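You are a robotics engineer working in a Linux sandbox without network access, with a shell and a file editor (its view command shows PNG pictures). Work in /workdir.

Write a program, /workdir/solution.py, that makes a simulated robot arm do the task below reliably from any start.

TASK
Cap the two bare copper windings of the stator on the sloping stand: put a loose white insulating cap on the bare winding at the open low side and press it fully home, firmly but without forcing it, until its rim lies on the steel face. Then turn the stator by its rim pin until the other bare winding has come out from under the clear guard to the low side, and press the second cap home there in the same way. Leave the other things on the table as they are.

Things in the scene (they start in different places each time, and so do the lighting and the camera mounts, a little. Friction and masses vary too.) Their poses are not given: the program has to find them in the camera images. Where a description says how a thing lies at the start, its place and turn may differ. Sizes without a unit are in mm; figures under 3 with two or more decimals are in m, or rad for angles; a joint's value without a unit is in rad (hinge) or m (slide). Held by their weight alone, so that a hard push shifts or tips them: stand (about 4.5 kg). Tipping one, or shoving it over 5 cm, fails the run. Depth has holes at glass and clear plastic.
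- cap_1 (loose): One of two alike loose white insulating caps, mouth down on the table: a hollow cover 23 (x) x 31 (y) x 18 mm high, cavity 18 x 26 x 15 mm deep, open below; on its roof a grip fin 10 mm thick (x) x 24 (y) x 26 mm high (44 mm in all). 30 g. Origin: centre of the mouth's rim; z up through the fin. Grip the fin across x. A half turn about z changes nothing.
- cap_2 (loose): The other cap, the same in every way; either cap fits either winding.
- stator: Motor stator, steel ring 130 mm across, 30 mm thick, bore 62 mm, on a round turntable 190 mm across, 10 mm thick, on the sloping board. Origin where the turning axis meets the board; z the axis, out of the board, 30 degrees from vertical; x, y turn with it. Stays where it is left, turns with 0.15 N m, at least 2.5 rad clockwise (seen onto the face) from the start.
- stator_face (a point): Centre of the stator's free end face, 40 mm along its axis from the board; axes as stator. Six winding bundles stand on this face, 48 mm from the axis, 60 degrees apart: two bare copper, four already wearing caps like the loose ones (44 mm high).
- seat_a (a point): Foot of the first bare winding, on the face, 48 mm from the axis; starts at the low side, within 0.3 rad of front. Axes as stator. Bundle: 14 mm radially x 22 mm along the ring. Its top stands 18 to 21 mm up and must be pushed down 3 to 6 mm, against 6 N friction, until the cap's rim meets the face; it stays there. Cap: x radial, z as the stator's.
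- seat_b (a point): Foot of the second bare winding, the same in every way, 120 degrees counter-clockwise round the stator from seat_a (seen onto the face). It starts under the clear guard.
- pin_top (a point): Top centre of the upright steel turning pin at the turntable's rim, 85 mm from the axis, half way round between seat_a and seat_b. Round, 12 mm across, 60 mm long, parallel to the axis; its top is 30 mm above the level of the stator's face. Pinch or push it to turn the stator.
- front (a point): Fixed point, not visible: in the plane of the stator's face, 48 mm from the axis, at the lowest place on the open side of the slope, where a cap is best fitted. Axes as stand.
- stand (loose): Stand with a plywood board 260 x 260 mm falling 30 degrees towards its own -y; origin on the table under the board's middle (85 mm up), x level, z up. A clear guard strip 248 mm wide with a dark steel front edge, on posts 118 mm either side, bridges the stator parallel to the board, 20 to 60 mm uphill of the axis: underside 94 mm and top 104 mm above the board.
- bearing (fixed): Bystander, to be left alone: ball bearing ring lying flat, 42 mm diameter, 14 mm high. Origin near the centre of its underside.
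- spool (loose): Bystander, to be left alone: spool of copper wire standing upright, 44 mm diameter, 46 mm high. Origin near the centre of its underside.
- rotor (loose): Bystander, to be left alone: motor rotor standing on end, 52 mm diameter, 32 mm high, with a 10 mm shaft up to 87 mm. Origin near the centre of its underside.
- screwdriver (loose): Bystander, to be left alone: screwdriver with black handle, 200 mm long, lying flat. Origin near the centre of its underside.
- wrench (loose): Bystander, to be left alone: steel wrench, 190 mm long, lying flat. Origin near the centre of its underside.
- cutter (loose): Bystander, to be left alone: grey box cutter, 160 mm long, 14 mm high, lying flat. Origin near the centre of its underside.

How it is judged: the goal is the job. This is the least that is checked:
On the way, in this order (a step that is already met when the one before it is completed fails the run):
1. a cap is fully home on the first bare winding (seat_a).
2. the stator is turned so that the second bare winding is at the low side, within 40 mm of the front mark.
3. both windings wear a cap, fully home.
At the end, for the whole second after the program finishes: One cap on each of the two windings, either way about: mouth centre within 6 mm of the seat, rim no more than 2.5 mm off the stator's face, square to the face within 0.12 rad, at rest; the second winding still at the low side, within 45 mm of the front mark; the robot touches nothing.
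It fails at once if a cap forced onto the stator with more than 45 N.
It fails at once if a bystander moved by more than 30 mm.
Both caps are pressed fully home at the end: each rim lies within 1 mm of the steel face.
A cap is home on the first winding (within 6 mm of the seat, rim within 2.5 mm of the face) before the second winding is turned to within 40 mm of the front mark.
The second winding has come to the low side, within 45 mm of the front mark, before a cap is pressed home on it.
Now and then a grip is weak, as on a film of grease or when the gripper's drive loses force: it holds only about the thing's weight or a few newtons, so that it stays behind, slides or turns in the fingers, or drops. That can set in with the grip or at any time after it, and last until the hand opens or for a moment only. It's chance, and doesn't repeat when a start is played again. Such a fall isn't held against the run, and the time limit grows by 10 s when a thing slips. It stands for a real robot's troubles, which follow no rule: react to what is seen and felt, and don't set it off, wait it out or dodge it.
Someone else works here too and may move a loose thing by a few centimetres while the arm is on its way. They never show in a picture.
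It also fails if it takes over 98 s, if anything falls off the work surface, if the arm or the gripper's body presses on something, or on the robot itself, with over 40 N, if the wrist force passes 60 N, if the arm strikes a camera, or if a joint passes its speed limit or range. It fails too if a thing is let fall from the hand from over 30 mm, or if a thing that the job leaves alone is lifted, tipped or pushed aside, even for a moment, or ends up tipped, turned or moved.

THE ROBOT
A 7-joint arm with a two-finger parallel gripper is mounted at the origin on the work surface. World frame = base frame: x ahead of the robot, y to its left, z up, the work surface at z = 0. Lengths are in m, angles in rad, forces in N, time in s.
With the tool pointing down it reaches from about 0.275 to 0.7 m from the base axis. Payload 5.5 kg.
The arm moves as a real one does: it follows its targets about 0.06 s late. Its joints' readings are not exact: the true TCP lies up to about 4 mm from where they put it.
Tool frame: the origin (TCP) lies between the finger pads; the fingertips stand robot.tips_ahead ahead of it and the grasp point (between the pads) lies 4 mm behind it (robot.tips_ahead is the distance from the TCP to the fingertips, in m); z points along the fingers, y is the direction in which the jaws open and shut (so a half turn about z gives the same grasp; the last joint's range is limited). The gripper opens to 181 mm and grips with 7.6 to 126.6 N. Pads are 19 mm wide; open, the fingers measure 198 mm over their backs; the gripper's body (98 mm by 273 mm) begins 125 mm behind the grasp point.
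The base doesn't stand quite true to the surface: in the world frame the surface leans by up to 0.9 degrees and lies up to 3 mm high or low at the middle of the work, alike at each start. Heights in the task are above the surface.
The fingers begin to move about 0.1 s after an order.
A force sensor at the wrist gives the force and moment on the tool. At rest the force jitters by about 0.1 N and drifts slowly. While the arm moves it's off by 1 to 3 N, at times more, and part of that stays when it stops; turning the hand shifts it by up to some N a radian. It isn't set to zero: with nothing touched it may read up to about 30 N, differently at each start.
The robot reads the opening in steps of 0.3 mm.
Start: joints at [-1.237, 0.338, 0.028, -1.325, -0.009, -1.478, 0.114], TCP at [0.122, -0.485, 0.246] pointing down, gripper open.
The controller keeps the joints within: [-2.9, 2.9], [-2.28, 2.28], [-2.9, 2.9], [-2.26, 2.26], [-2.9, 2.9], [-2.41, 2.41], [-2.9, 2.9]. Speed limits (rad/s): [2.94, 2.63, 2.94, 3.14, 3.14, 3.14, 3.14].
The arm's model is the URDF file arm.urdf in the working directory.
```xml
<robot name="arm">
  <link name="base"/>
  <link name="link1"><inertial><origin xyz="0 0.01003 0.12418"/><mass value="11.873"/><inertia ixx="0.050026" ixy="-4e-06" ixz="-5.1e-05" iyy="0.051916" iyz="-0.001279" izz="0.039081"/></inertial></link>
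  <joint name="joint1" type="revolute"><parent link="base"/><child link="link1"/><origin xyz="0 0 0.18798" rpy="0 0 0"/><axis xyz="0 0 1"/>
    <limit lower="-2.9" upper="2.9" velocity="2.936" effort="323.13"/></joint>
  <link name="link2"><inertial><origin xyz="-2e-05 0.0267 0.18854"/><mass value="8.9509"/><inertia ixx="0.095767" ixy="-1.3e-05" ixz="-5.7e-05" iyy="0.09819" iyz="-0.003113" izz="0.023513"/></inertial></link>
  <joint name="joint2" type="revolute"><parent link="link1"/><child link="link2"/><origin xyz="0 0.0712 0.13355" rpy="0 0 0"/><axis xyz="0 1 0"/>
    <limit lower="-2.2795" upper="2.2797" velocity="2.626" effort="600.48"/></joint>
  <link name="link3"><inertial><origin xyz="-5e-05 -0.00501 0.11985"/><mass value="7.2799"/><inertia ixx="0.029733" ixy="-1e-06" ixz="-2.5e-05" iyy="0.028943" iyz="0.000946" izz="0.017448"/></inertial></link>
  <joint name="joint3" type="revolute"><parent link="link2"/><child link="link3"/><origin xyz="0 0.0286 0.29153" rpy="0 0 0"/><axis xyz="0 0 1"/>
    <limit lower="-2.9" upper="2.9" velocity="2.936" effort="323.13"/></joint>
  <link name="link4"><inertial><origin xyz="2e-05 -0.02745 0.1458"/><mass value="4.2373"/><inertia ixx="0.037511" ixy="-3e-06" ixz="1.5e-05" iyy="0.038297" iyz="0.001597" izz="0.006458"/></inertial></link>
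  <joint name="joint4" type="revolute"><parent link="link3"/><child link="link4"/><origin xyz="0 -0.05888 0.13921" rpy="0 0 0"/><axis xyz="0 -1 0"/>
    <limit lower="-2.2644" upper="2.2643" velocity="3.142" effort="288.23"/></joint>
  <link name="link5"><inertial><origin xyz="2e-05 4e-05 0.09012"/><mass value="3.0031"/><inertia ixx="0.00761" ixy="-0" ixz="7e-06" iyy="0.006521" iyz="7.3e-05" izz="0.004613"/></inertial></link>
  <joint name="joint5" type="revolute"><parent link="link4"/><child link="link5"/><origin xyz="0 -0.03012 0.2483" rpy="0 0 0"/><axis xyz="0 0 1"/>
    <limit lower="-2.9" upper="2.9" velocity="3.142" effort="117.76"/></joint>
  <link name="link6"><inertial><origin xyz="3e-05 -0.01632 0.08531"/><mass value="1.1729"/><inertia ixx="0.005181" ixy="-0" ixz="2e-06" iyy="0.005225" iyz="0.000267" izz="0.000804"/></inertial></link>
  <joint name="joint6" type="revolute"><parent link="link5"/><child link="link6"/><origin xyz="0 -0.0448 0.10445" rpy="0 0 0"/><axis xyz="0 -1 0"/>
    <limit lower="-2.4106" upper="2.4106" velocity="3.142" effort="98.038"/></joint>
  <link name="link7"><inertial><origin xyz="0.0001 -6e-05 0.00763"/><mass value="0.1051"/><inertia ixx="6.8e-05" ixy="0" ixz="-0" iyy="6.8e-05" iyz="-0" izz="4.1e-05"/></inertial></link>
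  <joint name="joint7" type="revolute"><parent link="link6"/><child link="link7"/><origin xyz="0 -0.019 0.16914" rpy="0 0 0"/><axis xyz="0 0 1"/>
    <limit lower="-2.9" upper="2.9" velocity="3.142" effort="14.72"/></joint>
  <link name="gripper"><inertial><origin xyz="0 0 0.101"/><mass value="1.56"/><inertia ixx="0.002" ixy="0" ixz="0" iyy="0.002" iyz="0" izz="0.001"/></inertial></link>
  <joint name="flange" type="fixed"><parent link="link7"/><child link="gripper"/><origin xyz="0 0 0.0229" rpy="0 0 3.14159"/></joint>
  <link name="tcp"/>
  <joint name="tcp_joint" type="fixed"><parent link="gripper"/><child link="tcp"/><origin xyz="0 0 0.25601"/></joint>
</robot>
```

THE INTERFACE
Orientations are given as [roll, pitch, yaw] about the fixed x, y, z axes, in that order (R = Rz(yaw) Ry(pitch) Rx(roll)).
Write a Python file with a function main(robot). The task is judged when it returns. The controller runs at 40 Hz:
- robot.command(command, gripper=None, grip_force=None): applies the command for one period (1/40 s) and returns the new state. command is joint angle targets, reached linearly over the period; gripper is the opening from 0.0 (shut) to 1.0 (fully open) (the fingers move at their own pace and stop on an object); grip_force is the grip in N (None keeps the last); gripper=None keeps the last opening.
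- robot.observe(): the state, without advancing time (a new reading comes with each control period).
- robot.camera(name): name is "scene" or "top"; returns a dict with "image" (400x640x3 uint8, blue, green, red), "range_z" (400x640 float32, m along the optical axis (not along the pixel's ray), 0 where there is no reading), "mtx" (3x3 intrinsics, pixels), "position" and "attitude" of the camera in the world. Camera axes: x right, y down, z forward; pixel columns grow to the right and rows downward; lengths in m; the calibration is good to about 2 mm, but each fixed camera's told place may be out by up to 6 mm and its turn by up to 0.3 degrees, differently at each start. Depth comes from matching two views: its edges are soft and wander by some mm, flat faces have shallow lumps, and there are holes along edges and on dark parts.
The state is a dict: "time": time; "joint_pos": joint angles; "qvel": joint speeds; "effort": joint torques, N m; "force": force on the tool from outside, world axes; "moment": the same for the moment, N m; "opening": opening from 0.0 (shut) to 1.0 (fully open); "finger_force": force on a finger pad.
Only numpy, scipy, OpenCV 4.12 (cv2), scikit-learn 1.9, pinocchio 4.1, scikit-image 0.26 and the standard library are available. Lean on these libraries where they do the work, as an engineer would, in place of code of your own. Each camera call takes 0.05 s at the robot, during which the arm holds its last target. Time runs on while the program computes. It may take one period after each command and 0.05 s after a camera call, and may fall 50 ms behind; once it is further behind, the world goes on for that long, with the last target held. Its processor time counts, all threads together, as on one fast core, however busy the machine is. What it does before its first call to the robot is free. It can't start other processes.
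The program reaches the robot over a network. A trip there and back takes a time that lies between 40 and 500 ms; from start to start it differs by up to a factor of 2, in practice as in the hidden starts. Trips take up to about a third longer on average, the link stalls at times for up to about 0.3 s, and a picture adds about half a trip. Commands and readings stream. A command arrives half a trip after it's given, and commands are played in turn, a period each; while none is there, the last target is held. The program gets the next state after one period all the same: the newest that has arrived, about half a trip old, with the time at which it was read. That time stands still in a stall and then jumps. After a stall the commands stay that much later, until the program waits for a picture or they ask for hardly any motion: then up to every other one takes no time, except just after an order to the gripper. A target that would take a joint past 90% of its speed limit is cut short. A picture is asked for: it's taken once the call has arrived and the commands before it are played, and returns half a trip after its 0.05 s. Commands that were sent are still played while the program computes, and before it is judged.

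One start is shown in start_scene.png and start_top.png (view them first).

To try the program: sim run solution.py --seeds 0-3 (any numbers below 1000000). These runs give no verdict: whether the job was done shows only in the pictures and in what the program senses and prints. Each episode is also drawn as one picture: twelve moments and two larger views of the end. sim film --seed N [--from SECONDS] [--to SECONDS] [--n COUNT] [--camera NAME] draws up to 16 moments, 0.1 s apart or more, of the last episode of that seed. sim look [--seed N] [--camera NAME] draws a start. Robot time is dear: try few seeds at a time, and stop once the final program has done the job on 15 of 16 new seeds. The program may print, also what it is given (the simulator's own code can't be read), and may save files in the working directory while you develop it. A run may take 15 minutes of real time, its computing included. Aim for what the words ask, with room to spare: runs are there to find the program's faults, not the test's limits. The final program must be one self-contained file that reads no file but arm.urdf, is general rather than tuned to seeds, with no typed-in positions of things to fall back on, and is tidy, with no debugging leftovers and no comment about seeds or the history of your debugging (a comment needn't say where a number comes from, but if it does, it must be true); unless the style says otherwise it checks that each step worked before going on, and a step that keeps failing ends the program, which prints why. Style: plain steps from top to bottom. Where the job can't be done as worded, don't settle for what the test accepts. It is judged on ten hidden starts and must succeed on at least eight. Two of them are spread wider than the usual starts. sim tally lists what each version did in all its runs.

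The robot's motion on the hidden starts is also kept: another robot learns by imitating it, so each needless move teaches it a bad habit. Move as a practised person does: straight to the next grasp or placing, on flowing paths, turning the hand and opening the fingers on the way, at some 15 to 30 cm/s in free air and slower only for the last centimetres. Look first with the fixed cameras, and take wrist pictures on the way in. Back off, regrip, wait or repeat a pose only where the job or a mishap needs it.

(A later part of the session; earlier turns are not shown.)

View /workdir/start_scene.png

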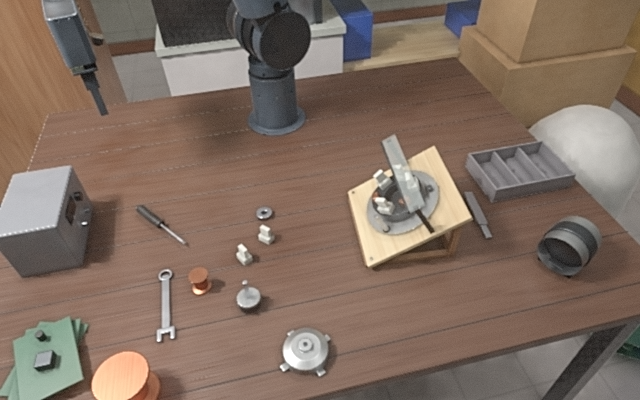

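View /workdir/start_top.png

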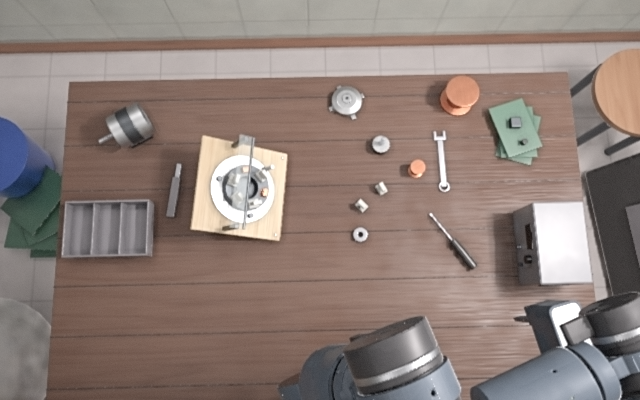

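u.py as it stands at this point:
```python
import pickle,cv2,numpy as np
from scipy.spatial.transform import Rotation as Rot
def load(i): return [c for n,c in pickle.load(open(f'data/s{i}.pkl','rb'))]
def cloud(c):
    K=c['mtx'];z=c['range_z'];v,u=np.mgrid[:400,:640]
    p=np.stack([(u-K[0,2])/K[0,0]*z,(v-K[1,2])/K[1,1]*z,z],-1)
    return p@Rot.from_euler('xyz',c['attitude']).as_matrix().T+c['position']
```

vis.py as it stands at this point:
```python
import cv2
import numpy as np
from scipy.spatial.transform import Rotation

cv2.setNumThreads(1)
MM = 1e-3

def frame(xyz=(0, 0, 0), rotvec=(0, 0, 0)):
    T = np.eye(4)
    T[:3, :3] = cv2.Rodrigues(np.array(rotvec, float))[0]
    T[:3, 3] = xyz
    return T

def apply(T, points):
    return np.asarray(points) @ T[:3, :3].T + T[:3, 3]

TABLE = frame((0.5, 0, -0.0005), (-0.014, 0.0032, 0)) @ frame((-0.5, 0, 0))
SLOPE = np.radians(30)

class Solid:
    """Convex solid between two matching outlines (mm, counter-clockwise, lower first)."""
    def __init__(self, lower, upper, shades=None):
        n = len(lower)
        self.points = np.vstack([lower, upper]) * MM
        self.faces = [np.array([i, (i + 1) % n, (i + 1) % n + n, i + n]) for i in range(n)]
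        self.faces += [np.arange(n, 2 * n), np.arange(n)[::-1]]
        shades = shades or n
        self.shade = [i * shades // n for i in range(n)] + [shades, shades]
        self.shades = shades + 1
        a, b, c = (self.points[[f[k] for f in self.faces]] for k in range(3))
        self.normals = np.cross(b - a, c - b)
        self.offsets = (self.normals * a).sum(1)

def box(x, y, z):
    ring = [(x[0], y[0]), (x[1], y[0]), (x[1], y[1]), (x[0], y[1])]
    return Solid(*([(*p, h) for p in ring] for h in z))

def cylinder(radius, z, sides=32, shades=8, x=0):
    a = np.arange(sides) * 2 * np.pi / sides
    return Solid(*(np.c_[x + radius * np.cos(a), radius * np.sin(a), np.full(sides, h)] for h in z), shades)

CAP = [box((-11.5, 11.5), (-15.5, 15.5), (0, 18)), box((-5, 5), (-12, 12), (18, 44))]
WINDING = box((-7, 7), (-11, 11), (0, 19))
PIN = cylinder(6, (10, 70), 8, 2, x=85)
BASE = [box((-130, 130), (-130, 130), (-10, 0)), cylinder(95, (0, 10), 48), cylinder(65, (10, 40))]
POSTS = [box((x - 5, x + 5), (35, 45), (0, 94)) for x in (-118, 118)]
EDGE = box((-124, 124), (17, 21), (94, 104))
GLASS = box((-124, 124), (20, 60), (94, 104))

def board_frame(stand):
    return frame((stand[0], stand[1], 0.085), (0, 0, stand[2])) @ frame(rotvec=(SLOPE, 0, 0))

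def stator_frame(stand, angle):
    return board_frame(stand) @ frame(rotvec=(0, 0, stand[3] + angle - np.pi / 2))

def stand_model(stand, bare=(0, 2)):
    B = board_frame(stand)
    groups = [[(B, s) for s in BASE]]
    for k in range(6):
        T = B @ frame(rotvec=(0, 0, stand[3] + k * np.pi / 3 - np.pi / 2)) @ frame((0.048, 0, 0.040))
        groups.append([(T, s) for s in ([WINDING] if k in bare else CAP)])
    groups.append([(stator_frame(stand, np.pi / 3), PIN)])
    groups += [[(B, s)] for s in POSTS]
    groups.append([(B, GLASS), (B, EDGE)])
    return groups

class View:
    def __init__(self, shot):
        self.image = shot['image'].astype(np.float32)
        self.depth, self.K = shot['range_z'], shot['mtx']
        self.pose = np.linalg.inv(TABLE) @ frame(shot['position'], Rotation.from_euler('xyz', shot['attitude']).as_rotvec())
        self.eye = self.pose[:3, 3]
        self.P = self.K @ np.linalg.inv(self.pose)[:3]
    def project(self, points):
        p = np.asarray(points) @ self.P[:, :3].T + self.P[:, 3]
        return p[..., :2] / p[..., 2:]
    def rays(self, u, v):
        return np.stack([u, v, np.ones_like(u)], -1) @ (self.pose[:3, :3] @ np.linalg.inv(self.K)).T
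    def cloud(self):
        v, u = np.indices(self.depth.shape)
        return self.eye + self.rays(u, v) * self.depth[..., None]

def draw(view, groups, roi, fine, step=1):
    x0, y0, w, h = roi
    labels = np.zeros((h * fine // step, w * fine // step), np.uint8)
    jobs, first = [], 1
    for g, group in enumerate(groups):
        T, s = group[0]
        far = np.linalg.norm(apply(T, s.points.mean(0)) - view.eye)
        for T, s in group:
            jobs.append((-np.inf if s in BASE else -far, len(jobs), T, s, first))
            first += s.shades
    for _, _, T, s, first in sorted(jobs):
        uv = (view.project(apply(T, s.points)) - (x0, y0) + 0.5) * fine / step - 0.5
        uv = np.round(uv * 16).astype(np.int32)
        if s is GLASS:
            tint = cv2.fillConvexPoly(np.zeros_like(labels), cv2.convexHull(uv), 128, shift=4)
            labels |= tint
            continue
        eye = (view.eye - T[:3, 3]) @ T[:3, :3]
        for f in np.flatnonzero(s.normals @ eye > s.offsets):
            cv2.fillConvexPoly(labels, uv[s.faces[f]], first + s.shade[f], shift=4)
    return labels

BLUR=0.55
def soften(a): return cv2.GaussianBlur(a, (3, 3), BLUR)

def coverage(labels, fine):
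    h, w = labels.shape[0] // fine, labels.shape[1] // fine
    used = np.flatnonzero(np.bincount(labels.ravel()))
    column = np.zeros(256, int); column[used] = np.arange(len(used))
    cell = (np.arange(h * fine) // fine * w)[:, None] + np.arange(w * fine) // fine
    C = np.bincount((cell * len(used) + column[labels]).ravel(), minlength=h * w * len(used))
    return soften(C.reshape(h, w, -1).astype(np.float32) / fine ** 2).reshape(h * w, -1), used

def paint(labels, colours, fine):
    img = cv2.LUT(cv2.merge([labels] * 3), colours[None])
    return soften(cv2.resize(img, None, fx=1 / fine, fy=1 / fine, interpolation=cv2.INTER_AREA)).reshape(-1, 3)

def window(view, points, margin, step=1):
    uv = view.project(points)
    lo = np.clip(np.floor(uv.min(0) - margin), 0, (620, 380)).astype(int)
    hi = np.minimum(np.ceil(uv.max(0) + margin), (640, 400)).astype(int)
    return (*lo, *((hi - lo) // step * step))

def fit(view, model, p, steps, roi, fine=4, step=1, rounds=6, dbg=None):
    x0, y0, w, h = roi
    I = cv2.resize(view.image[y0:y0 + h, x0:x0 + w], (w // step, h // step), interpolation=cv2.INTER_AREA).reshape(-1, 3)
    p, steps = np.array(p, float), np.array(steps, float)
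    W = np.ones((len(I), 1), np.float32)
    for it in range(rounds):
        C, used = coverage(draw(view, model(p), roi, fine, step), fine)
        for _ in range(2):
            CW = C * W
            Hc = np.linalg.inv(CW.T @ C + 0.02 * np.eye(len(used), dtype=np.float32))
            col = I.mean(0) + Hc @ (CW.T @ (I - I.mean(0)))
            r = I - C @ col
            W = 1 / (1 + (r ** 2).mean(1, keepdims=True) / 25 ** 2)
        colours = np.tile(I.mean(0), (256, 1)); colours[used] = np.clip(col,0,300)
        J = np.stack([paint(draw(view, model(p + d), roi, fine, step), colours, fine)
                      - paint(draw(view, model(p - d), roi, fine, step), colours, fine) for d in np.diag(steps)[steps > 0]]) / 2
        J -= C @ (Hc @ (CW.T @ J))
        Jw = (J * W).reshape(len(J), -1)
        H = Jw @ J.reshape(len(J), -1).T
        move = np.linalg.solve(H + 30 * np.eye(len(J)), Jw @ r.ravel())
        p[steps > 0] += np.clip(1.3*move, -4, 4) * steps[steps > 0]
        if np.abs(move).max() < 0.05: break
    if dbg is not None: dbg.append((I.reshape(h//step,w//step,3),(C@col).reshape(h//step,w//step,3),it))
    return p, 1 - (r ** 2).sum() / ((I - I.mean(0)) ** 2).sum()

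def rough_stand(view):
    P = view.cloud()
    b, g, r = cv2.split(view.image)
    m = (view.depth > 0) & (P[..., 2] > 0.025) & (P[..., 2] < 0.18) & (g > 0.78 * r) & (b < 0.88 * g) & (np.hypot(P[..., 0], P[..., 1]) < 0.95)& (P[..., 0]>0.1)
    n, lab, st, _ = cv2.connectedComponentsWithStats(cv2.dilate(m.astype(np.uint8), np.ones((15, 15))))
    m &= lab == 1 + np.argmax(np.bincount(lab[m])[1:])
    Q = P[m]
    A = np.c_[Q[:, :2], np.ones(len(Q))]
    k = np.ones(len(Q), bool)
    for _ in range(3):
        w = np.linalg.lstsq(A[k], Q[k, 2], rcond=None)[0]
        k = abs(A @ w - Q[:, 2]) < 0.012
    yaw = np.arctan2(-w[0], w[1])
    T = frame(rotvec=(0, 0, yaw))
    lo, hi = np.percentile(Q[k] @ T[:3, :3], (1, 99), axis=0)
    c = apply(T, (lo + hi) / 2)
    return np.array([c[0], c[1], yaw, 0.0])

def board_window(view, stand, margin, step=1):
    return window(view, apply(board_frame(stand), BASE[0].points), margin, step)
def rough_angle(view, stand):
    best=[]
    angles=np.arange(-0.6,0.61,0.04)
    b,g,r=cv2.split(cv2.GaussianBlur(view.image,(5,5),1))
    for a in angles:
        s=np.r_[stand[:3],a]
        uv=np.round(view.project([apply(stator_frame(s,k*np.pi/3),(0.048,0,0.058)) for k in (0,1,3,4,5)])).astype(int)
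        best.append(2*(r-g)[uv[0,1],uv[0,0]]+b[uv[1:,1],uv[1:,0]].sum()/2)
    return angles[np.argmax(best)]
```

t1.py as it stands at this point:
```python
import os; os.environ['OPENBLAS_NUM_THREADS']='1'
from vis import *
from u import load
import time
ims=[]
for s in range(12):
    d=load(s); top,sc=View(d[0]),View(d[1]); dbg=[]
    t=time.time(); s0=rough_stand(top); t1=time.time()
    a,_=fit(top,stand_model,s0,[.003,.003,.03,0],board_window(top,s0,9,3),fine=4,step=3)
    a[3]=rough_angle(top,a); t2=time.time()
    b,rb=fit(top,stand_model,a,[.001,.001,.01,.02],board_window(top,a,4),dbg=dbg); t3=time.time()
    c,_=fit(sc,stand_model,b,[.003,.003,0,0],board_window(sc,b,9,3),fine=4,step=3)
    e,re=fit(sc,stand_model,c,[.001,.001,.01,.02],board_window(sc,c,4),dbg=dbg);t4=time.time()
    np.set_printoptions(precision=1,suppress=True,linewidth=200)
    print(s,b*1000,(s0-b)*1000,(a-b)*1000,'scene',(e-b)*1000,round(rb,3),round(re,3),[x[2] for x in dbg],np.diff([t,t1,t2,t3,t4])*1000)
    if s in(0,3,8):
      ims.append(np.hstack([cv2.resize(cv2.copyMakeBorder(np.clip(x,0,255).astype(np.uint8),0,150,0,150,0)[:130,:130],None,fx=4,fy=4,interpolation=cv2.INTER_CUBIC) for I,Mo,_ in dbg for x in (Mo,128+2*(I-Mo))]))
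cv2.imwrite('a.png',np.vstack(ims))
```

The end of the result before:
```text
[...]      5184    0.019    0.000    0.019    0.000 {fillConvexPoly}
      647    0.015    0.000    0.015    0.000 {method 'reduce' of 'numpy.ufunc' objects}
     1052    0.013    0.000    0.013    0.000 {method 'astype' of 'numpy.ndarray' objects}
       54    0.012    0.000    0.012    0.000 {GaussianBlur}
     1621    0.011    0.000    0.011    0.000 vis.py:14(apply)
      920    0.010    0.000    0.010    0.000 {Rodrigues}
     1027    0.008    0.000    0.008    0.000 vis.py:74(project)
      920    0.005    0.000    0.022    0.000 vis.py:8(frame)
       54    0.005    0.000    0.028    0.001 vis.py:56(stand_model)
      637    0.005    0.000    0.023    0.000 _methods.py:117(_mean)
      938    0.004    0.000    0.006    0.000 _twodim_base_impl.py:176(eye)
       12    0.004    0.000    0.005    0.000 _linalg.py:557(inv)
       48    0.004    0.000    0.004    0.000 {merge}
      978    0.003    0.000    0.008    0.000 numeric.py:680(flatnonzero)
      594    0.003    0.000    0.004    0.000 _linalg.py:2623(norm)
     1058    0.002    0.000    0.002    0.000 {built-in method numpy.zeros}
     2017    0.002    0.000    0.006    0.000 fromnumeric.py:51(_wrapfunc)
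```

```bash
cd /workdir; python - <<'E'
s=open('vis.py').read()
s=s.replace("box((-124, 124), (17, 21), (94, 104))","box((-124, 124), (20, 23), (94, 104))").replace("BLUR=0.55","BLUR=0.7")
s=s.replace("cylinder(65, (10, 40))]","cylinder(65, (10, 40)), cylinder(31, (40, 40.1), 16, 1)]")
a=s.index("    for it in range(rounds):"); b=s.index("    if dbg is not None")
s=s[:a]+'''    mean = I.mean(0); I = I - mean; J = None
    for it in range(rounds):
        C, used = coverage(draw(view, model(p), roi, fine, step), fine)
        for _ in range(2 if it == 0 else 1):
            CW = C * W
            Hc = np.linalg.inv(CW.T @ C + 0.02 * np.eye(len(used), dtype=np.float32))
            col = Hc @ (CW.T @ I)
            r = I - C @ col
            W = 1 / (1 + (r * r) @ np.full((3, 1), 1 / 2000, np.float32))
        if J is None:
            colours = np.zeros((256, 3), np.float32); colours[used] = np.clip(col, -mean, 300 - mean)
            J = np.stack([paint(draw(view, model(p + d), roi, fine, step), colours, fine)
                      - paint(draw(view, model(p - d), roi, fine, step), colours, fine) for d in np.diag(steps)[steps > 0]]) / 2
            J -= C @ (Hc @ (CW.T @ J))
        Jw = (J * W).reshape(len(J), -1)
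        move = np.linalg.solve(Jw @ J.reshape(len(J), -1).T + 30 * np.eye(len(J)), Jw @ r.ravel())
        p[steps > 0] += np.clip(1.3*move, -4, 4) * steps[steps > 0]
        if np.abs(move).max() < 0.06: break
        if np.abs(move).max() > 0.6: J = None
'''+s[b:]
s=s.replace("(C@col).reshape","(C@col).reshape").replace("dbg.append((I.reshape(h//step,w//step,3),(C@col)","dbg.append(((I+mean).reshape(h//step,w//step,3),(C@col+mean)")
s+='''
def stator_window(view, stand):
    return window(view, apply(board_frame(stand), cylinder(72, (25, 80), 12).points), 2)

def cap_frame(cap):
    return frame((cap[0], cap[1], 0), (0, 0, cap[2]))

def cap_model(cap):
    T = cap_frame(cap)
    return [[(T, s) for s in CAP]]

def cap_window(view, T, margin):
    return window(view, apply(T, np.vstack([s.points for s in CAP])), margin)

def on_level(view, uv, z):
    d = view.rays(*np.array(uv, float))
    return view.eye + d * (z - view.eye[2]) / d[2]

def search_cap(view, xy, reach, yaws=np.arange(12) * np.pi / 12):
    centre = np.r_[xy, 0.02]
    u, v = np.round(view.project(centre)).astype(int)
    n = 15
    patch = cv2.getRectSubPix(view.image, (2 * (n + reach) + 1,) * 2, (float(u), float(v))) - 128
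    X = np.lib.stride_tricks.sliding_window_view(patch, (2 * n + 1,) * 2, (0, 1)).reshape(-1, (2 * n + 1) ** 2)
    masks, bases = [], []
    for yaw in yaws:
        C, used = coverage(draw(view, cap_model((*xy, yaw)), (u - n, v - n, 2 * n + 1, 2 * n + 1), 3), 3)
        m = cv2.dilate(np.uint8(C[:, 0] < 0.5).reshape(2 * n + 1, -1), np.ones((7, 7))).ravel().astype(np.float32)
        Q = np.linalg.qr(np.c_[m, C[:, 1:][:, C[:, 1:].sum(0) > 4]])[0]
        masks.append(m); bases.append(np.pad(Q, ((0, 0), (0, 7 - Q.shape[1]))))
    k = len(yaws)
    E = ((X @ np.hstack(bases)) ** 2).reshape(-1, 3, k, 7).sum(1)
    total = ((X * X) @ np.array(masks).T).reshape(-1, 3, k).sum(1) - E[..., 0]
    score = E[..., 1:].sum(-1) / (total + 40000)
    dv, du, i = np.unravel_index(np.argmax(score), (2 * reach + 1, 2 * reach + 1, k))
    at = on_level(view, view.project(centre) + (du - reach, dv - reach), 0.02)
    return np.r_[at[:2], yaws[i]], score.max()

def bright_spots(view, stand, count=6):
    blue = view.image[..., 0]
    ring = cv2.circle(np.zeros((21, 21), np.float32), (10, 10), 9, 1, 2)
    spot = cv2.blur(blue, (7, 7)) - cv2.filter2D(blue, -1, ring / ring.sum())
    v, u = np.nonzero((spot == cv2.dilate(spot, np.ones((11, 11)))) & (spot > 15))
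    out = []
    for i in np.argsort(-spot[v, u]):
        p = on_level(view, (u[i], v[i]), 0.025)
        b = apply(np.linalg.inv(frame((*stand[:2], 0), (0, 0, stand[2]))), p)
        if 0.25 < np.hypot(*p[:2]) < 0.78 and p[0] > 0.2 and not (abs(b[0]) < 0.14 and abs(b[1]) < 0.12):
            out.append((p[:2],spot[v[i],u[i]]))
    return out[:count]
'''
open('vis.py','w').write(s)
E
cat > t1.py <<'E'
import os; os.environ['OPENBLAS_NUM_THREADS']='1'
from vis import *
from u import load
import time
np.set_printoptions(precision=1,suppress=True,linewidth=200)
for s in range(12):
    d=load(s); top,sc=View(d[0]),View(d[1]); dbg=[]
    t=time.time(); s0=rough_stand(top); t1=time.time()
    a,_=fit(top,stand_model,s0,[.003,.003,.03,0],board_window(top,s0,9,3),fine=4,step=3)
    a[3]=rough_angle(top,a); t2=time.time()
    b,rb=fit(top,stand_model,a,[.001,.001,0,.02],stator_window(top,a),dbg=dbg); t3=time.time()
    c,_=fit(sc,stand_model,b,[.003,.003,0,0],board_window(sc,b,9,3),fine=4,step=3)
    e,re=fit(sc,stand_model,c,[.001,.001,0,.02],stator_window(sc,c),dbg=dbg);t4=time.time()
    print(s,b*1000,(a-b)*1000,'scene',(e-b)*1000,(c-e)*1000,round(rb,3),round(re,3),[x[2] for x in dbg],np.diff([t,t1,t2,t3,t4])*1000)
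    for xy,sp in bright_spots(top,b):
        t=time.time();p,r=search_cap(top,xy,2); p2,r2=search_cap(sc,p[:2]+(e-b)[:2],3);t1=time.time()
        if r>.6:
          st=[.001,.001,.08]
          p,f=fit(top,cap_model,p,st,cap_window(top,cap_frame(p),3),fine=6)
          p2,f2=fit(sc,cap_model,p2,st,cap_window(sc,cap_frame(p2),3),fine=6)
          print('   ',p*1000,'%.0f %.2f %.2f | %.2f %.2f'%(sp,r,r2,f,f2),(p2-p-np.r_[(e-b)[:2],0])*1000,round((t1-t)*1000),round((time.time()-t1)*1000))
E
python t1.py
```

```text
0 [ 560.4   75.9 -284.1   92.9] [-2.2  1.1  0.  67.1] scene [-4.7  1.5  0.   8.8] [ 4.5 -0.5  0.  -8.8] 0.845 0.857 [4, 3] [39.8 54.1 84.9 88.5]
    [ 436.4 -183.3  -87.4] 155 0.89 0.80 | 0.96 0.88 [   1.5   -0.9 3149.5] 22 18
    [ 560.7 -275.   -20.8] 154 0.95 0.86 | 0.97 0.90 [ 1.8 -1.1 23.5] 21 14
    [ 545.2  422.7 1869.8] 87 0.66 0.56 | 0.61 0.48 [  4.7   1.  130.2] 21 11
1 [ 471.1  288.4  264.  -140.1] [-1.8  2.2  0.  20.1] scene [13.1 -9.3  0.  12.7] [  3.7  -0.7   0.  -12.7] 0.83 0.884 [3, 4] [ 29.8  65.7  53.2 129.8]
    [ 685.4 -189.2 2249.1] 131 0.91 0.86 | 0.95 0.86 [-1.2  0.7 10.3] 22 19
    [503.7 -54.1 884.1] 126 0.91 0.81 | 0.94 0.88 [-0.6  0.5 16. ] 21 15
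2 [ 491.    73.2 -245.    -6.6] [ -0.3  -1.    0.  -33.4] scene [-7.4  2.3  0.   4.3] [ 5.7 -1.3  0.  -4.3] 0.879 0.886 [2, 4] [ 26.9  47.1  45.8 112.4]
    [ 636.5 -189.8 2515. ] 140 0.92 0.86 | 0.94 0.90 [ -0.2  -0.  -18.1] 22 16
    [ 555.7 -215.5 2604.2] 135 0.92 0.89 | 0.95 0.90 [  0.6   0.1 -10.6] 21 13
    [ 530.6  391.2 2010.9] 79 0.64 0.60 | 0.61 0.57 [ 6.3 -0.6 24.9] 21 17
3 [ 598.2   91.7   26.2 -239.7] [-1.   4.   0.  79.7] scene [ 2.7  3.4  0.  13.3] [ -1.6  -0.8   0.  -13.3] 0.803 0.886 [4, 3] [27.5 62.4 85.  85.3]
    [ 435.7 -103.   777. ] 129 0.88 0.93 | 0.91 0.94 [ -1.    0.4 -53.4] 21 18
    [ 459.9 -216.5 2767.4] 112 0.86 0.90 | 0.91 0.92 [ 0.6  0.6 -7.2] 21 15
4 [ 542.8  142.1 -256.6  130.7] [ 0.7  2.1  0.  29.3] scene [  -3.2   -4.1    0.  -129.5] [  2.9   2.3   0.  129.5] 0.661 0.779 [5, 5] [ 28.6  68.9  62.  130.7]
    [ 462.9 -147.5  854. ] 122 0.85 0.75 | 0.85 0.71 [ -0.3   3.1 130.5] 22 14
    [ 686.9 -148.  2668.6] 115 0.89 0.72 | 0.91 0.73 [ 2.2  3.8 68.6] 21 15
    [ 599.4  448.5 1550.2] 68 0.63 0.55 | 0.62 0.53 [ 10.2   5.  120.3] 21 24
5 [ 569.3  289.9 -133.2 -274.6] [-1.4  1.4  0.  -5.4] scene [-0.3 -1.7  0.   3.1] [ 2.7  0.1  0.  -3.1] 0.853 0.884 [2, 3] [27.5 47.3 46.7 77. ]
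    [ 447.5 -162.8 1394.7] 156 0.90 0.85 | 0.92 0.85 [ -0.4  -5.4 -61.5] 22 11
    [456.2 -27.8 957.5] 138 0.83 0.86 | 0.87 0.86 [ -1.   -2.6 -79.3] 21 15
6 [517.  234.3 -69.9 187.8] [-0.4  1.5  0.  52.2] scene [-0.7 -0.8  0.   4.9] [ 2.7  0.6  0.  -4.9] 0.849 0.771 [3, 4] [24.7 58.2 67.4 97.8]
    [ 448.3 -216.3  282.3] 122 0.89 0.56 | 0.93 0.51 [ 4.2  0.4 98.7] 22 15
    [ 690.7 -132.7 1622.4] 102 0.91 0.89 | 0.97 0.91 [ 0.7 -1.2 -6.6] 21 12
    [ 533.3  428.7 1450.4] 64 0.63 0.30 | 0.73 0.26 [  -2.5  -12.1 -410.5] 21 27
7 [ 496.8  266.9 -156.5 -149.8] [ 1.8  0.5  0.  69.8] scene [ -1.6   5.2   0.  -10.7] [-0.7 -0.   0.  10.7] 0.845 0.891 [4, 2] [29.  65.5 71.1 66.7]
    [ 397.4 -233.1 2033.3] 123 0.90 0.95 | 0.91 0.96 [-4.5 -1.4 37. ] 23 13
    [ 572.  -127.4  318.7] 121 0.83 0.96 | 0.84 0.96 [-5.8  1.1 -8.3] 22 12
8 [552.4 107.4 170.8 147.8] [ -1.2   1.6   0.  132.2] scene [ 11.8   0.7   0.  -13.8] [-7.6 -1.9  0.  13.8] 0.901 0.771 [5, 5] [ 27.5  45.4  94.5 155.1]
    [ 481.1  -68.3 1780.4] 134 0.93 0.85 | 0.94 0.90 [ -0.9   1.4 -18.1] 22 15
    [ 517.5 -155.7 2838.9] 128 0.92 0.85 | 0.95 0.86 [ -0.3  -0.3 -13.5] 22 14
9 [634.2 110.6 171.8  41.1] [ -0.5   0.1   0.  -81.1] scene [-7.9 -0.6  0.  21.8] [  2.6   2.2   0.  -21.8] 0.885 0.858 [4, 4] [ 26.9  50.3  73.7 131.9]
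    [496.9 -82.3 356.2] 148 0.87 0.89 | 0.95 0.89 [ 0.9 -0.7  1.3] 22 14
    [ 564.7 -199.9  498.7] 145 0.95 0.88 | 0.96 0.87 [  0.4   0.4 -12.6] 21 10
    [ 607.   408.4 1292.6] 90 0.68 0.61 | 0.65 0.61 [11.5 -2.2 95. ] 21 22
10 [ 654.9  166.  -213.4  -43.9] [-0.8  2.4  0.  83.9] scene [7.3 2.2 0.  3.9] [ 2.8 -0.1  0.  -3.9] 0.865 0.892 [4, 3] [25.9 40.  47.5 61.6]
    [ 507.6 -189.6 1783.7] 141 0.93 0.84 | 0.94 0.87 [  0.3  -1.7 -63.7] 11 7
    [ 451.5 -138.8   40.9] 141 0.91 0.76 | 0.94 0.76 [  2.4  -0.4 -22.9] 11 5
    [ 562.4  416.6 1650.8] 70 0.66 0.56 | 0.77 0.54 [ 8.6 -1.  70.9] 10 12
    [ 637.7  424.2 1656.7] 65 0.61 0.50 | 0.58 0.36 [-9.1 -2.6 62.7] 11 7
11 [ 565.1  120.8 -283.  -208.6] [-2.   1.   0.   8.6] scene [ 6.2 -8.4  0.  -5.5] [ 0.3 -0.2  0.   5.5] 0.907 0.871 [3, 2] [17.9 38.8 29.5 44.6]
    [ 401.2 -293.3  344.2] 130 0.85 0.65 | 0.85 0.66 [ 1.9  1.9 -1.9] 15 9
    [ 689.4 -133.5  984.3] 102 0.87 0.80 | 0.92 0.77 [ 2.7  1.6 84.1] 11 6
    [ 676.3  374.7 1085.8] 67 0.67 0.63 | 0.63 0.66 [ 11.1 -10.4  62.3] 11 8
```

```bash
cd /workdir; python - <<'E'
s=open('vis.py').read()
s=s.replace("rounds=6","rounds=10").replace("        if np.abs(move).max() > 0.6: J = None","        if (np.abs(p - fresh) > 0.8 * steps).any(): J = None").replace("        if J is None:\n","        if J is None:\n            fresh = p.copy()\n")
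open('vis.py','w').write(s)
E
cat > t1.py <<'E'
import os; os.environ['OPENBLAS_NUM_THREADS']='1'
from vis import *
from u import load
import time
np.set_printoptions(precision=1,suppress=True,linewidth=200)
ims=[]
for s in range(12):
    d=load(s); top,sc=View(d[0]),View(d[1]); dbg=[]
    t=time.time(); s0=rough_stand(top); t1=time.time(); s0[3]=rough_angle(top,s0)
    a,_=fit(top,stand_model,s0,[.003,.003,.03,.06],board_window(top,s0,9,2),fine=3,step=2) if 0 else fit(top,stand_model,s0,[.003,.003,.03,.06],board_window(top,s0,9,2),fine=4,step=2)
    t2=time.time()
    b,rb=fit(top,stand_model,a,[.001,.001,0,.02],stator_window(top,a),dbg=dbg); t3=time.time()
    c,_=fit(sc,stand_model,b,[.003,.003,0,0],board_window(sc,b,9,2),fine=4,step=2)
    e,re=fit(sc,stand_model,c,[.001,.001,0,.02],stator_window(sc,c),dbg=dbg);t4=time.time()
    print(s,b*1000,(a-b)*1000,'scene',(e-b)*1000,(c-e)*1000,round(rb,3),round(re,3),[x[2] for x in dbg],np.diff([t,t1,t2,t3,t4])*1000)
    if s in(4,6,8):
      ims.append(np.hstack([cv2.resize(cv2.copyMakeBorder(np.clip(x,0,255).astype(np.uint8),0,150,0,150,0)[:80,:80],None,fx=6,fy=6,interpolation=cv2.INTER_CUBIC) for I,Mo,_ in dbg for x in (I,Mo)]))
cv2.imwrite('a.png',np.vstack(ims))
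E
python t1.py
```

View /workdir/a.png

```text
0 [ 560.5   75.8 -287.    91.8] [-0.7  0.2  0.  -5.9] scene [-4.9  1.6  0.  13.1] [  3.4  -0.4   0.  -13.1] 0.856 0.859 [2, 3] [ 43.9  73.7  33.  103.9]
1 [ 471.1  288.4  272.4 -146.1] [-1.   1.4  0.   6.4] scene [12.4 -8.8  0.   4.2] [ 2.3 -0.3  0.  -4.2] 0.84 0.891 [2, 3] [ 34.3  99.2  47.8 174.3]
2 [ 490.8   73.2 -241.1   -8.8] [-0.4 -0.5  0.  -0.8] scene [-7.2  2.2  0.   3. ] [ 2.5 -0.3  0.  -3. ] 0.88 0.886 [2, 3] [ 28.9  76.4  32.6 116. ]
3 [ 597.3   91.7   54.7 -264.5] [-0.6 -0.   0.  -6.4] scene [ 2.9  3.5  0.  10.6] [ -0.1  -0.1   0.  -10.6] 0.821 0.897 [1, 2] [ 28.3 110.5  28.3 100.1]
4 [ 544.2  136.2 -257.7    3.2] [-0.6  5.4  0.  -2.4] scene [-4.2  1.4  0.  -0.8] [ 2.8 -0.4  0.   0.8] 0.866 0.785 [6, 4] [ 28.4 129.6 111.9 105.1]
5 [ 569.2  289.9 -128.8 -279.2] [-0.3  1.   0.   1.2] scene [-0.3 -1.7  0.   3. ] [ 1.6  0.2  0.  -3. ] 0.852 0.886 [2, 2] [27.6 61.3 45.8 81.2]
6 [517.1 234.3 -75.  190.9] [-0.7  1.2  0.   2.5] scene [-0.8 -0.6  0.   5. ] [ 1.4  0.5  0.  -5. ] 0.855 0.785 [2, 3] [28.3 87.5 57.3 95.5]
7 [ 496.9  267.  -156.1 -154.5] [  0.4   0.1   0.  -10.4] scene [ -1.7   5.2   0.  -10.8] [ 0.3  0.3  0.  10.8] 0.834 0.89 [2, 1] [ 30.8 115.4  37.9  93.4]
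8 [552.4 107.6 172.9 134.1] [-0.8  0.8  0.   7. ] scene [11.9  0.5  0.  -2.3] [-6.4 -2.   0.   2.3] 0.903 0.771 [2, 5] [ 30.6 106.2  39.1 189.1]
9 [634.4 110.7 165.7  47. ] [-0.4  0.   0.  -6.9] scene [-8.  -0.6  0.  21.4] [  1.7   1.7   0.  -21.4] 0.883 0.86 [2, 3] [ 31.8  61.2  32.7 161.2]
10 [ 654.9  166.  -211.3  -45.4] [-0.1  1.2  0.  -1.8] scene [7.2 2.2 0.  3.4] [ 1.1  0.1  0.  -3.4] 0.863 0.898 [2, 2] [ 27.3  84.1  54.6 137.8]
11 [ 565.2  120.8 -281.  -211.8] [-0.3  0.6  0.   7.3] scene [ 6.  -8.6  0.  -2.5] [ 0.5 -0.3  0.   2.5] 0.909 0.867 [2, 2] [ 30.2 140.8  38.1 136.2]
```

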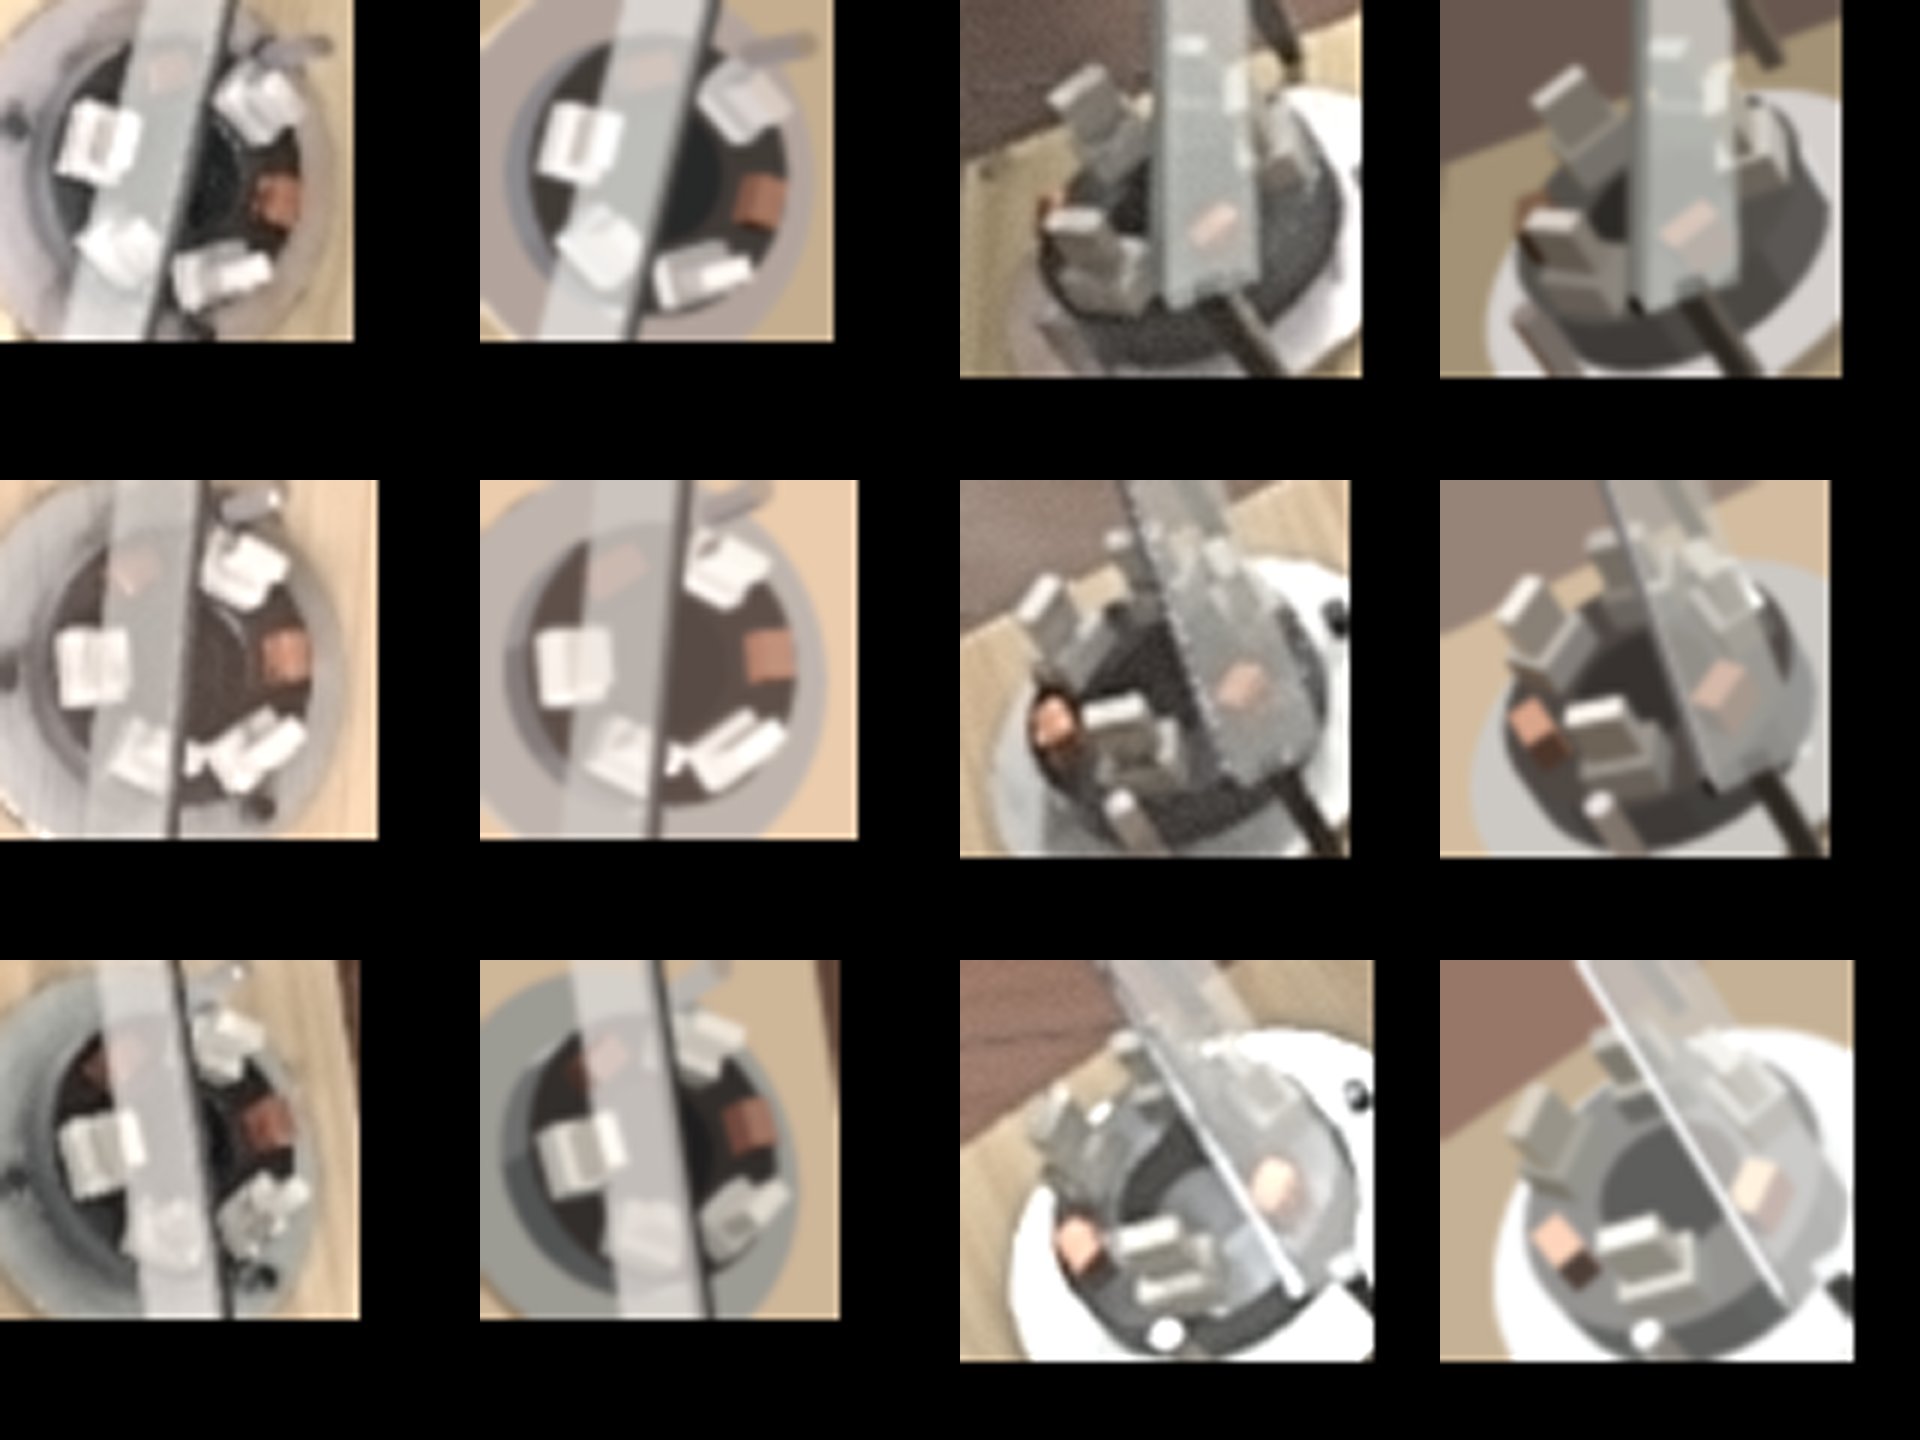

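```bash
cd /workdir; cat > arm.py <<'E'
import pinocchio as pin
RATE = 40
STROKE = 0.181
MODEL = pin.buildModelFromUrdf("arm.urdf")
DATA = MODEL.createData()
TCP = MODEL.getFrameId("tcp")
DOWN = frame(rotvec=(np.pi, 0, 0))
SHOULDER = np.array([0, 0, 0.3215])
HAND_LENGTH = 0.448
REACH = 0.765

def tool_frame(pose):
    return frame(pose[:3], (pose[3], pose[4], 0)) @ frame(rotvec=(0, 0, pose[5])) @ DOWN

def tool_pose(T, spin):
    up = -T[:3, 2]
    tilt = np.cross((0, 0, 1), up)
    tilt *= np.arccos(min(up[2], 1)) / max(np.linalg.norm(tilt), 1e-9)
    x = frame(rotvec=-tilt)[:3, :3] @ T[:3, 0]
    return np.r_[T[:3, 3], tilt[:2], spin + (np.arctan2(x[1], x[0]) - spin + np.pi / 2) % np.pi - np.pi / 2]

def forward(q):
    pin.framesForwardKinematics(MODEL, DATA, q)
    return np.linalg.inv(TABLE) @ DATA.oMf[TCP].homogeneous

def inverse(pose, q):
    goal = TABLE @ tool_frame(pose)
    drift = np.zeros(7); drift[2] = -0.01 * q[2]
    for _ in range(20):
        J = pin.computeFrameJacobian(MODEL, DATA, q, TCP, pin.LOCAL_WORLD_ALIGNED)
        now = pin.updateFramePlacement(MODEL, DATA, TCP)
        error = np.r_[goal[:3, 3] - now.translation, pin.log3(goal[:3, :3] @ now.rotation.T)]
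        if np.abs(error).max() < 1e-6: return q
        q = q + drift + J.T @ np.linalg.solve(J @ J.T + 1e-6 * np.eye(6), error - J @ drift)
        drift = np.zeros(7)
    raise RuntimeError('reach')

def smooth_path(start, legs, blend=0.5):
    poses, times = [start], [0]
    for pose, speed in legs:
        d = pose - poses[-1]
        times.append(times[-1] + max(np.linalg.norm(d[:3]) / speed, np.linalg.norm(d[3:]) / 1.4, 1e-3))
        poses.append(pose)
    n = int(blend * RATE)
    t = np.arange(-n + 1, np.ceil(times[-1] * RATE) + n) / RATE
    kernel = np.hanning(n + 2)[1:-1]
    return np.stack([np.convolve(np.interp(t, times, c), kernel / kernel.sum(), "valid") for c in np.transpose(poses)], 1)

class Arm:
    def __init__(self, robot):
        self.robot = robot
        self.state = robot.observe()
        self.q = np.array(self.state["joint_pos"])
        T = forward(self.q)
        self.pose = tool_pose(T, np.arctan2(T[1, 0], T[0, 0]))
        self.log=[]; self.pics=[]
    def step(self, pose, width=None, force=None):
        self.q = inverse(pose, self.q); self.pose = pose
        self.state = self.robot.command(self.q, None if width is None else width / STROKE, force)
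        self.log.append((pose.copy(),self.state))
    def move(self, legs, width=None, force=None, blend=0.5):
        for p in smooth_path(self.pose, legs, blend): self.step(p, width, force)
    def hold(self, t, width=None, force=None):
        for _ in range(int(t * RATE)): self.step(self.pose, width, force)
    def look(self, name):
        shot = self.robot.camera(name); self.state = self.robot.observe()
        self.pics.append((name,shot,self.pose.copy(),self.state))
        return View(shot)
E
cat > m2.py <<'E'
import pickle
def survey(arm):
    top,sc=arm.look('top'),arm.look('scene')
    s0=rough_stand(top); s0[3]=rough_angle(top,s0)
    a,_=fit(top,stand_model,s0,[.003,.003,.03,.06],board_window(top,s0,9,2),fine=4,step=2)
    b,rb=fit(top,stand_model,a,[.001,.001,0,.02],stator_window(top,a))
    c,_=fit(sc,stand_model,b,[.003,.003,0,0],board_window(sc,b,9,2),fine=4,step=2)
    e,re=fit(sc,stand_model,c,[.001,.001,0,.02],stator_window(sc,c))
    caps=[search_cap(top,xy,2) for xy,_ in bright_spots(top,b,4)]
    caps=[fit(top,cap_model,p,[.001,.001,.08],cap_window(top,cap_frame(p),3),fine=6)[0] for p,r in sorted(caps,key=lambda c:-c[1])[:2]]
    return b,e,caps
def main(robot):
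    arm=Arm(robot); b,e,caps=survey(arm); key=int(b[0]*1000); print(key,b,e,caps,arm.robot.observe()['time'])
    try: run(arm,b,e,caps)
    finally: pickle.dump((arm.log,arm.pics,b,e,caps),open(f'data/e2_{key}.pkl','wb'))
def run(arm,b,e,caps):
    P={471:[(.37,.0),(.38,-.25),(.68,.05)],569:[(.40,.05),(.55,-.05),(.67,-.0)],634:[(.37,.1),(.40,-.25),(.66,-.27)]}
    for x,y in P[min(P,key=lambda k:abs(k-b[0]*1000))]:
        sp=-np.pi/2 if x<.65 else -np.pi/4
        z=0.008+0.0035+max(0,np.hypot(x,y)-.4)*.006
        arm.move([(np.r_[x,y,.12,0,0,sp],.28)],.03); arm.look('scene');arm.look('top')
        arm.move([(np.r_[x,y,.03,0,0,sp],.2),(np.r_[x,y,z,0,0,sp],.03)],0); arm.hold(.6)
        f0=arm.state['force'][2]; n=len(arm.log); off=forward(arm.state['joint_pos'])[2,3]-arm.pose[2]
        while arm.state['force'][2]-f0<3 and arm.pose[2]>0: arm.step(arm.pose-[0,0,.0008/40,0,0,0])
        arm.hold(.6)
        a=np.array([[l[0][2],forward(l[1]['joint_pos'])[2,3],l[1]['force'][2]-f0] for l in arm.log[n:]])
        i=np.argmax(a[:,2]>2.5)
        print('touch',x,y,'z',round((a[i,1]-.008)*1000,2),'off',round(off*1000,2),'F',a[-1,2].round(1),'K',(a[-1,2]-a[i,2])/(a[i,1]-off-a[-1,0])/1000)
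        arm.move([(np.r_[x,y,.12,0,0,sp],.2)],.03)
    d=(e-b)[:2]/2; cap=caps[0]
    g=tool_pose(cap_frame(np.r_[cap[:2]+d,cap[2]])@frame((0,0,.034),(0,0,np.pi/2))@DOWN,-.6)
    up=np.r_[0,0,.075,0,0,0]
    arm.move([(g+up,.28)],.04); arm.look('scene');arm.look('top')
    arm.move([(g+up*.3,.15),(g,.06)]); arm.hold(.9,0,15); print('open',arm.state['opening']*181,arm.state['finger_force']); arm.look('scene')
    s=(b+e)/2
    def at(h): return tool_pose(stator_frame(s,0)@frame((.048,0,.074+h),(0,0,np.pi/2))@DOWN,0)
    arm.move([(g+up*1.4,.2),(at(.07),.25)]); arm.look('scene');arm.look('top')
    arm.move([(at(.035),.1)]); arm.look('scene')
    arm.hold(.5); f0=arm.state['force']; ax=board_frame(s)[:3,2]; h=.035
    while h>-.008:
        h-=.005/40; arm.step(at(h)); f=(arm.state['force']-f0)@stator_frame(s,0)[:3,:3]
        if round(h/.005*40)%8==0: print(round(h*1000,1),f.round(1),end='; ')
        if f[2]>38: break
    arm.look('scene')
E
cat vis.py arm.py m2.py > e2.py; sim run e2.py --seeds 1,5,9
```

```text
seed 1: ran (50.8 s, 0.24 s of it while the program computed)
  peaks (forces smoothed over 0.04 s; joint_speed as a share of its limit): {'wrist_N': 38.05, 'joint_speed': 0.35}
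  printed:
    471 [ 0.4710855   0.28836885  0.27239237 -0.1461199 ] [ 0.48352128  0.27960166  0.27239237 -0.14192786] [array([ 0.50367967, -0.05410748,  0.88408362]), array([ 0.6854475 , -0.18924611,  2.24907404])] 0.7083
    touch 0.37 0.0 z 0.51 off -0.45 F 10.9 K 11.623002819622242
    touch 0.38 -0.25 z 0.83 off -0.25 F 10.4 K 26.920654081487655
    touch 0.68 0.05 z 1.92 off -0.86 F 7.6 K 4.316876462206038
    open 9.955800707808006 14.997551590204239
    34.0 [0.1 0.1 0.1]; 33.0 [-0.1  0.2  0.4]; 32.0 [0.  0.9 0.5]; 31.0 [-0.2  0.4  0.4]; 30.0 [-0.3 -0.2  0.5]; 29.0 [-0.2 -0.3  0.3]; 28.0 [-0.2  0.1  0.3]; 27.0 [-0.1 -0.   0.4]; 26.0 [-0.   0.5  0.4]; 25.0 [-0.4  0.3  0.1]; 24.0 [-0.1 -0.  -0. ]; 23.0 [ 0.5 -0.2 -0.2]; 22.0 [ 0.2 -0.3  0. ]; 21.0 [ 0.2 -0.1 -0.2]; 20.0 [ 0.  -0.1 -0.2]; 19.0 [0.4 0.3 0. ]; 18.0 [-0.5 -0.3  6. ]; 17.0 [-0.4 -1.1  5.9]; 16.0 [ 0.2 -0.8  5.5]; 15.0 [ 0.5 -0.8  5.6]; 14.0 [ 0.7 -0.9  5.4]; 13.0 [ 0.8 -0.7  5.7]; 12.0 [-0.3 -1.4 11.7]; 11.0 [-1.3  0.4 14.9]; 10.0 [-1.5  2.3 17.4]; 9.0 [-1.3  3.4 19.4]; 8.0 [-1.6  3.5 19. ]; 7.0 [-1.4  3.6 17.9]; 6.0 [-0.7  3.3 16.9]; 5.0 [-0.6  3.1 16.3]; 4.0 [-0.1  3.3 15.6]; 3.0 [-0.5 -0.6 -0.1]; 2.0 [ 0.1  0.2 -0. ]; 1.0 [0.2 0.1 0.3]; -0.0 [0.2 0.3 0.8]; -1.0 [-2.1 -2.4 14.1]; -2.0 [-3.8 -3.6 26.3]; -3.0 [-3.  -3.5 25.9]; -4.0 [-2.6 -3.4 24.6]; -5.0 [-1.8 -3.2 24.4]; -6.0 [-1.5 -4.  23. ]; -7.0 [-1.2 -3.6 21.7]; -8.0 [-0.3 -3.2 21.2]; 
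seed 5: ran (50.04 s, 0.08 s of it while the program computed)
  peaks (forces smoothed over 0.04 s; joint_speed as a share of its limit): {'wrist_N': 37.39, 'joint_speed': 0.35}
  printed:
    569 [ 0.56923299  0.28994288 -0.12875853 -0.27922329] [ 0.56889288  0.28823339 -0.12875853 -0.2762623 ] [array([ 0.4474673 , -0.16275336,  1.39465569]), array([ 0.45615698, -0.02778215,  0.95750842])] 0.475
    touch 0.4 0.05 z 0.67 off -0.66 F 9.3 K 6.9349843290191515
    touch 0.55 -0.05 z 1.32 off -0.14 F 8.4 K 12.50280333589265
    touch 0.67 -0.0 z 1.86 off -0.56 F 7.3 K 5.656630370307539
    open 9.955800707808006 14.990115612745285
    34.0 [0.3 0.1 0.3]; 33.0 [0.1 0.2 0.2]; 32.0 [0.4 0.1 0.2]; 31.0 [-0.5  0.3 -0.2]; 30.0 [-0.1  0.   0.6]; 29.0 [ 0.1 -0.1  0.5]; 28.0 [-0.2  0.3  0.1]; 27.0 [-0.5 -0.   0.4]; 26.0 [ 0.2 -0.2 -0.3]; 25.0 [-0.2 -0.1  0.1]; 24.0 [ 0.  -0.1  0.1]; 23.0 [ 0.2 -0.2 -0.1]; 22.0 [ 0.4 -0.2 -0.2]; 21.0 [ 0.3 -0.4  0.3]; 20.0 [ 0.1 -0.5 -0. ]; 19.0 [-0.1 -0.  -0.5]; 18.0 [ 0.2 -0.2 -0.1]; 17.0 [-0.2 -1.2  5.4]; 16.0 [ 0.4 -1.3  5.5]; 15.0 [ 0.7 -0.7  5.7]; 14.0 [ 0.6 -1.1  5.5]; 13.0 [ 1.  -0.6  5.8]; 12.0 [ 1.  -0.6  5.7]; 11.0 [ 0.2 -1.7 14.4]; 10.0 [ 0.1 -1.4 20.3]; 9.0 [ 0.8 -1.6 24.7]; 8.0 [-2.7  0.7 14.9]; 7.0 [-3.   3.3 18.4]; 6.0 [-2.1  2.8 18.1]; 5.0 [-2.4  3.5 18.3]; 4.0 [ 0.4 -1.8 -0.2]; 3.0 [-3.4  0.4  0.7]; 2.0 [-6.9  0.8  1.4]; 1.0 [-6.9  0.3  1.1]; -0.0 [-7.1  0.3  1.1]; -1.0 [-7.   0.2  1.3]; -2.0 [-7.3 -0.2  1.7]; -3.0 [-8.8 -2.5 15.9]; -4.0 [-8.2 -3.3 19.6]; -5.0 [-7.9 -4.8 21.2]; -6.0 [-8.7 -3.8 19.9]; -7.0 [-8.5 -4.1 18.7]; -8.0 [-8.6 -5.  20.9]; 
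seed 9: stopped at 34.48 s: the force at the wrist passed 60 N (34.48 s, 0.18 s of it while the program computed)
  peaks (forces smoothed over 0.04 s; joint_speed as a share of its limit): {'wrist_N': 68.58, 'joint_speed': 0.44}; upsets: ['cap_1 was moved 22 mm at 13.1 s']
  printed:
    634 [0.63437733 0.11069665 0.16574832 0.04704645] [0.62642725 0.1100732  0.16574832 0.06840866] [array([ 0.56473552, -0.19992366,  0.49868522]), array([ 0.49689178, -0.08228386,  0.35624314])] 0.5583
    touch 0.37 0.1 z 0.59 off -0.22 F 9.9 K 16.30865380597486
    touch 0.4 -0.25 z 0.89 off -0.28 F 8.5 K 7.41321908694256
    touch 0.66 -0.27 z 1.98 off -0.86 F 6.9 K 3.798406787848296
seed 1 drawn, picture: /workdir/pics/film_20_1.png
seed 5 drawn, picture: /workdir/pics/film_20_5.png
seed 9 drawn, picture: /workdir/pics/film_20_9.png
3 run
```

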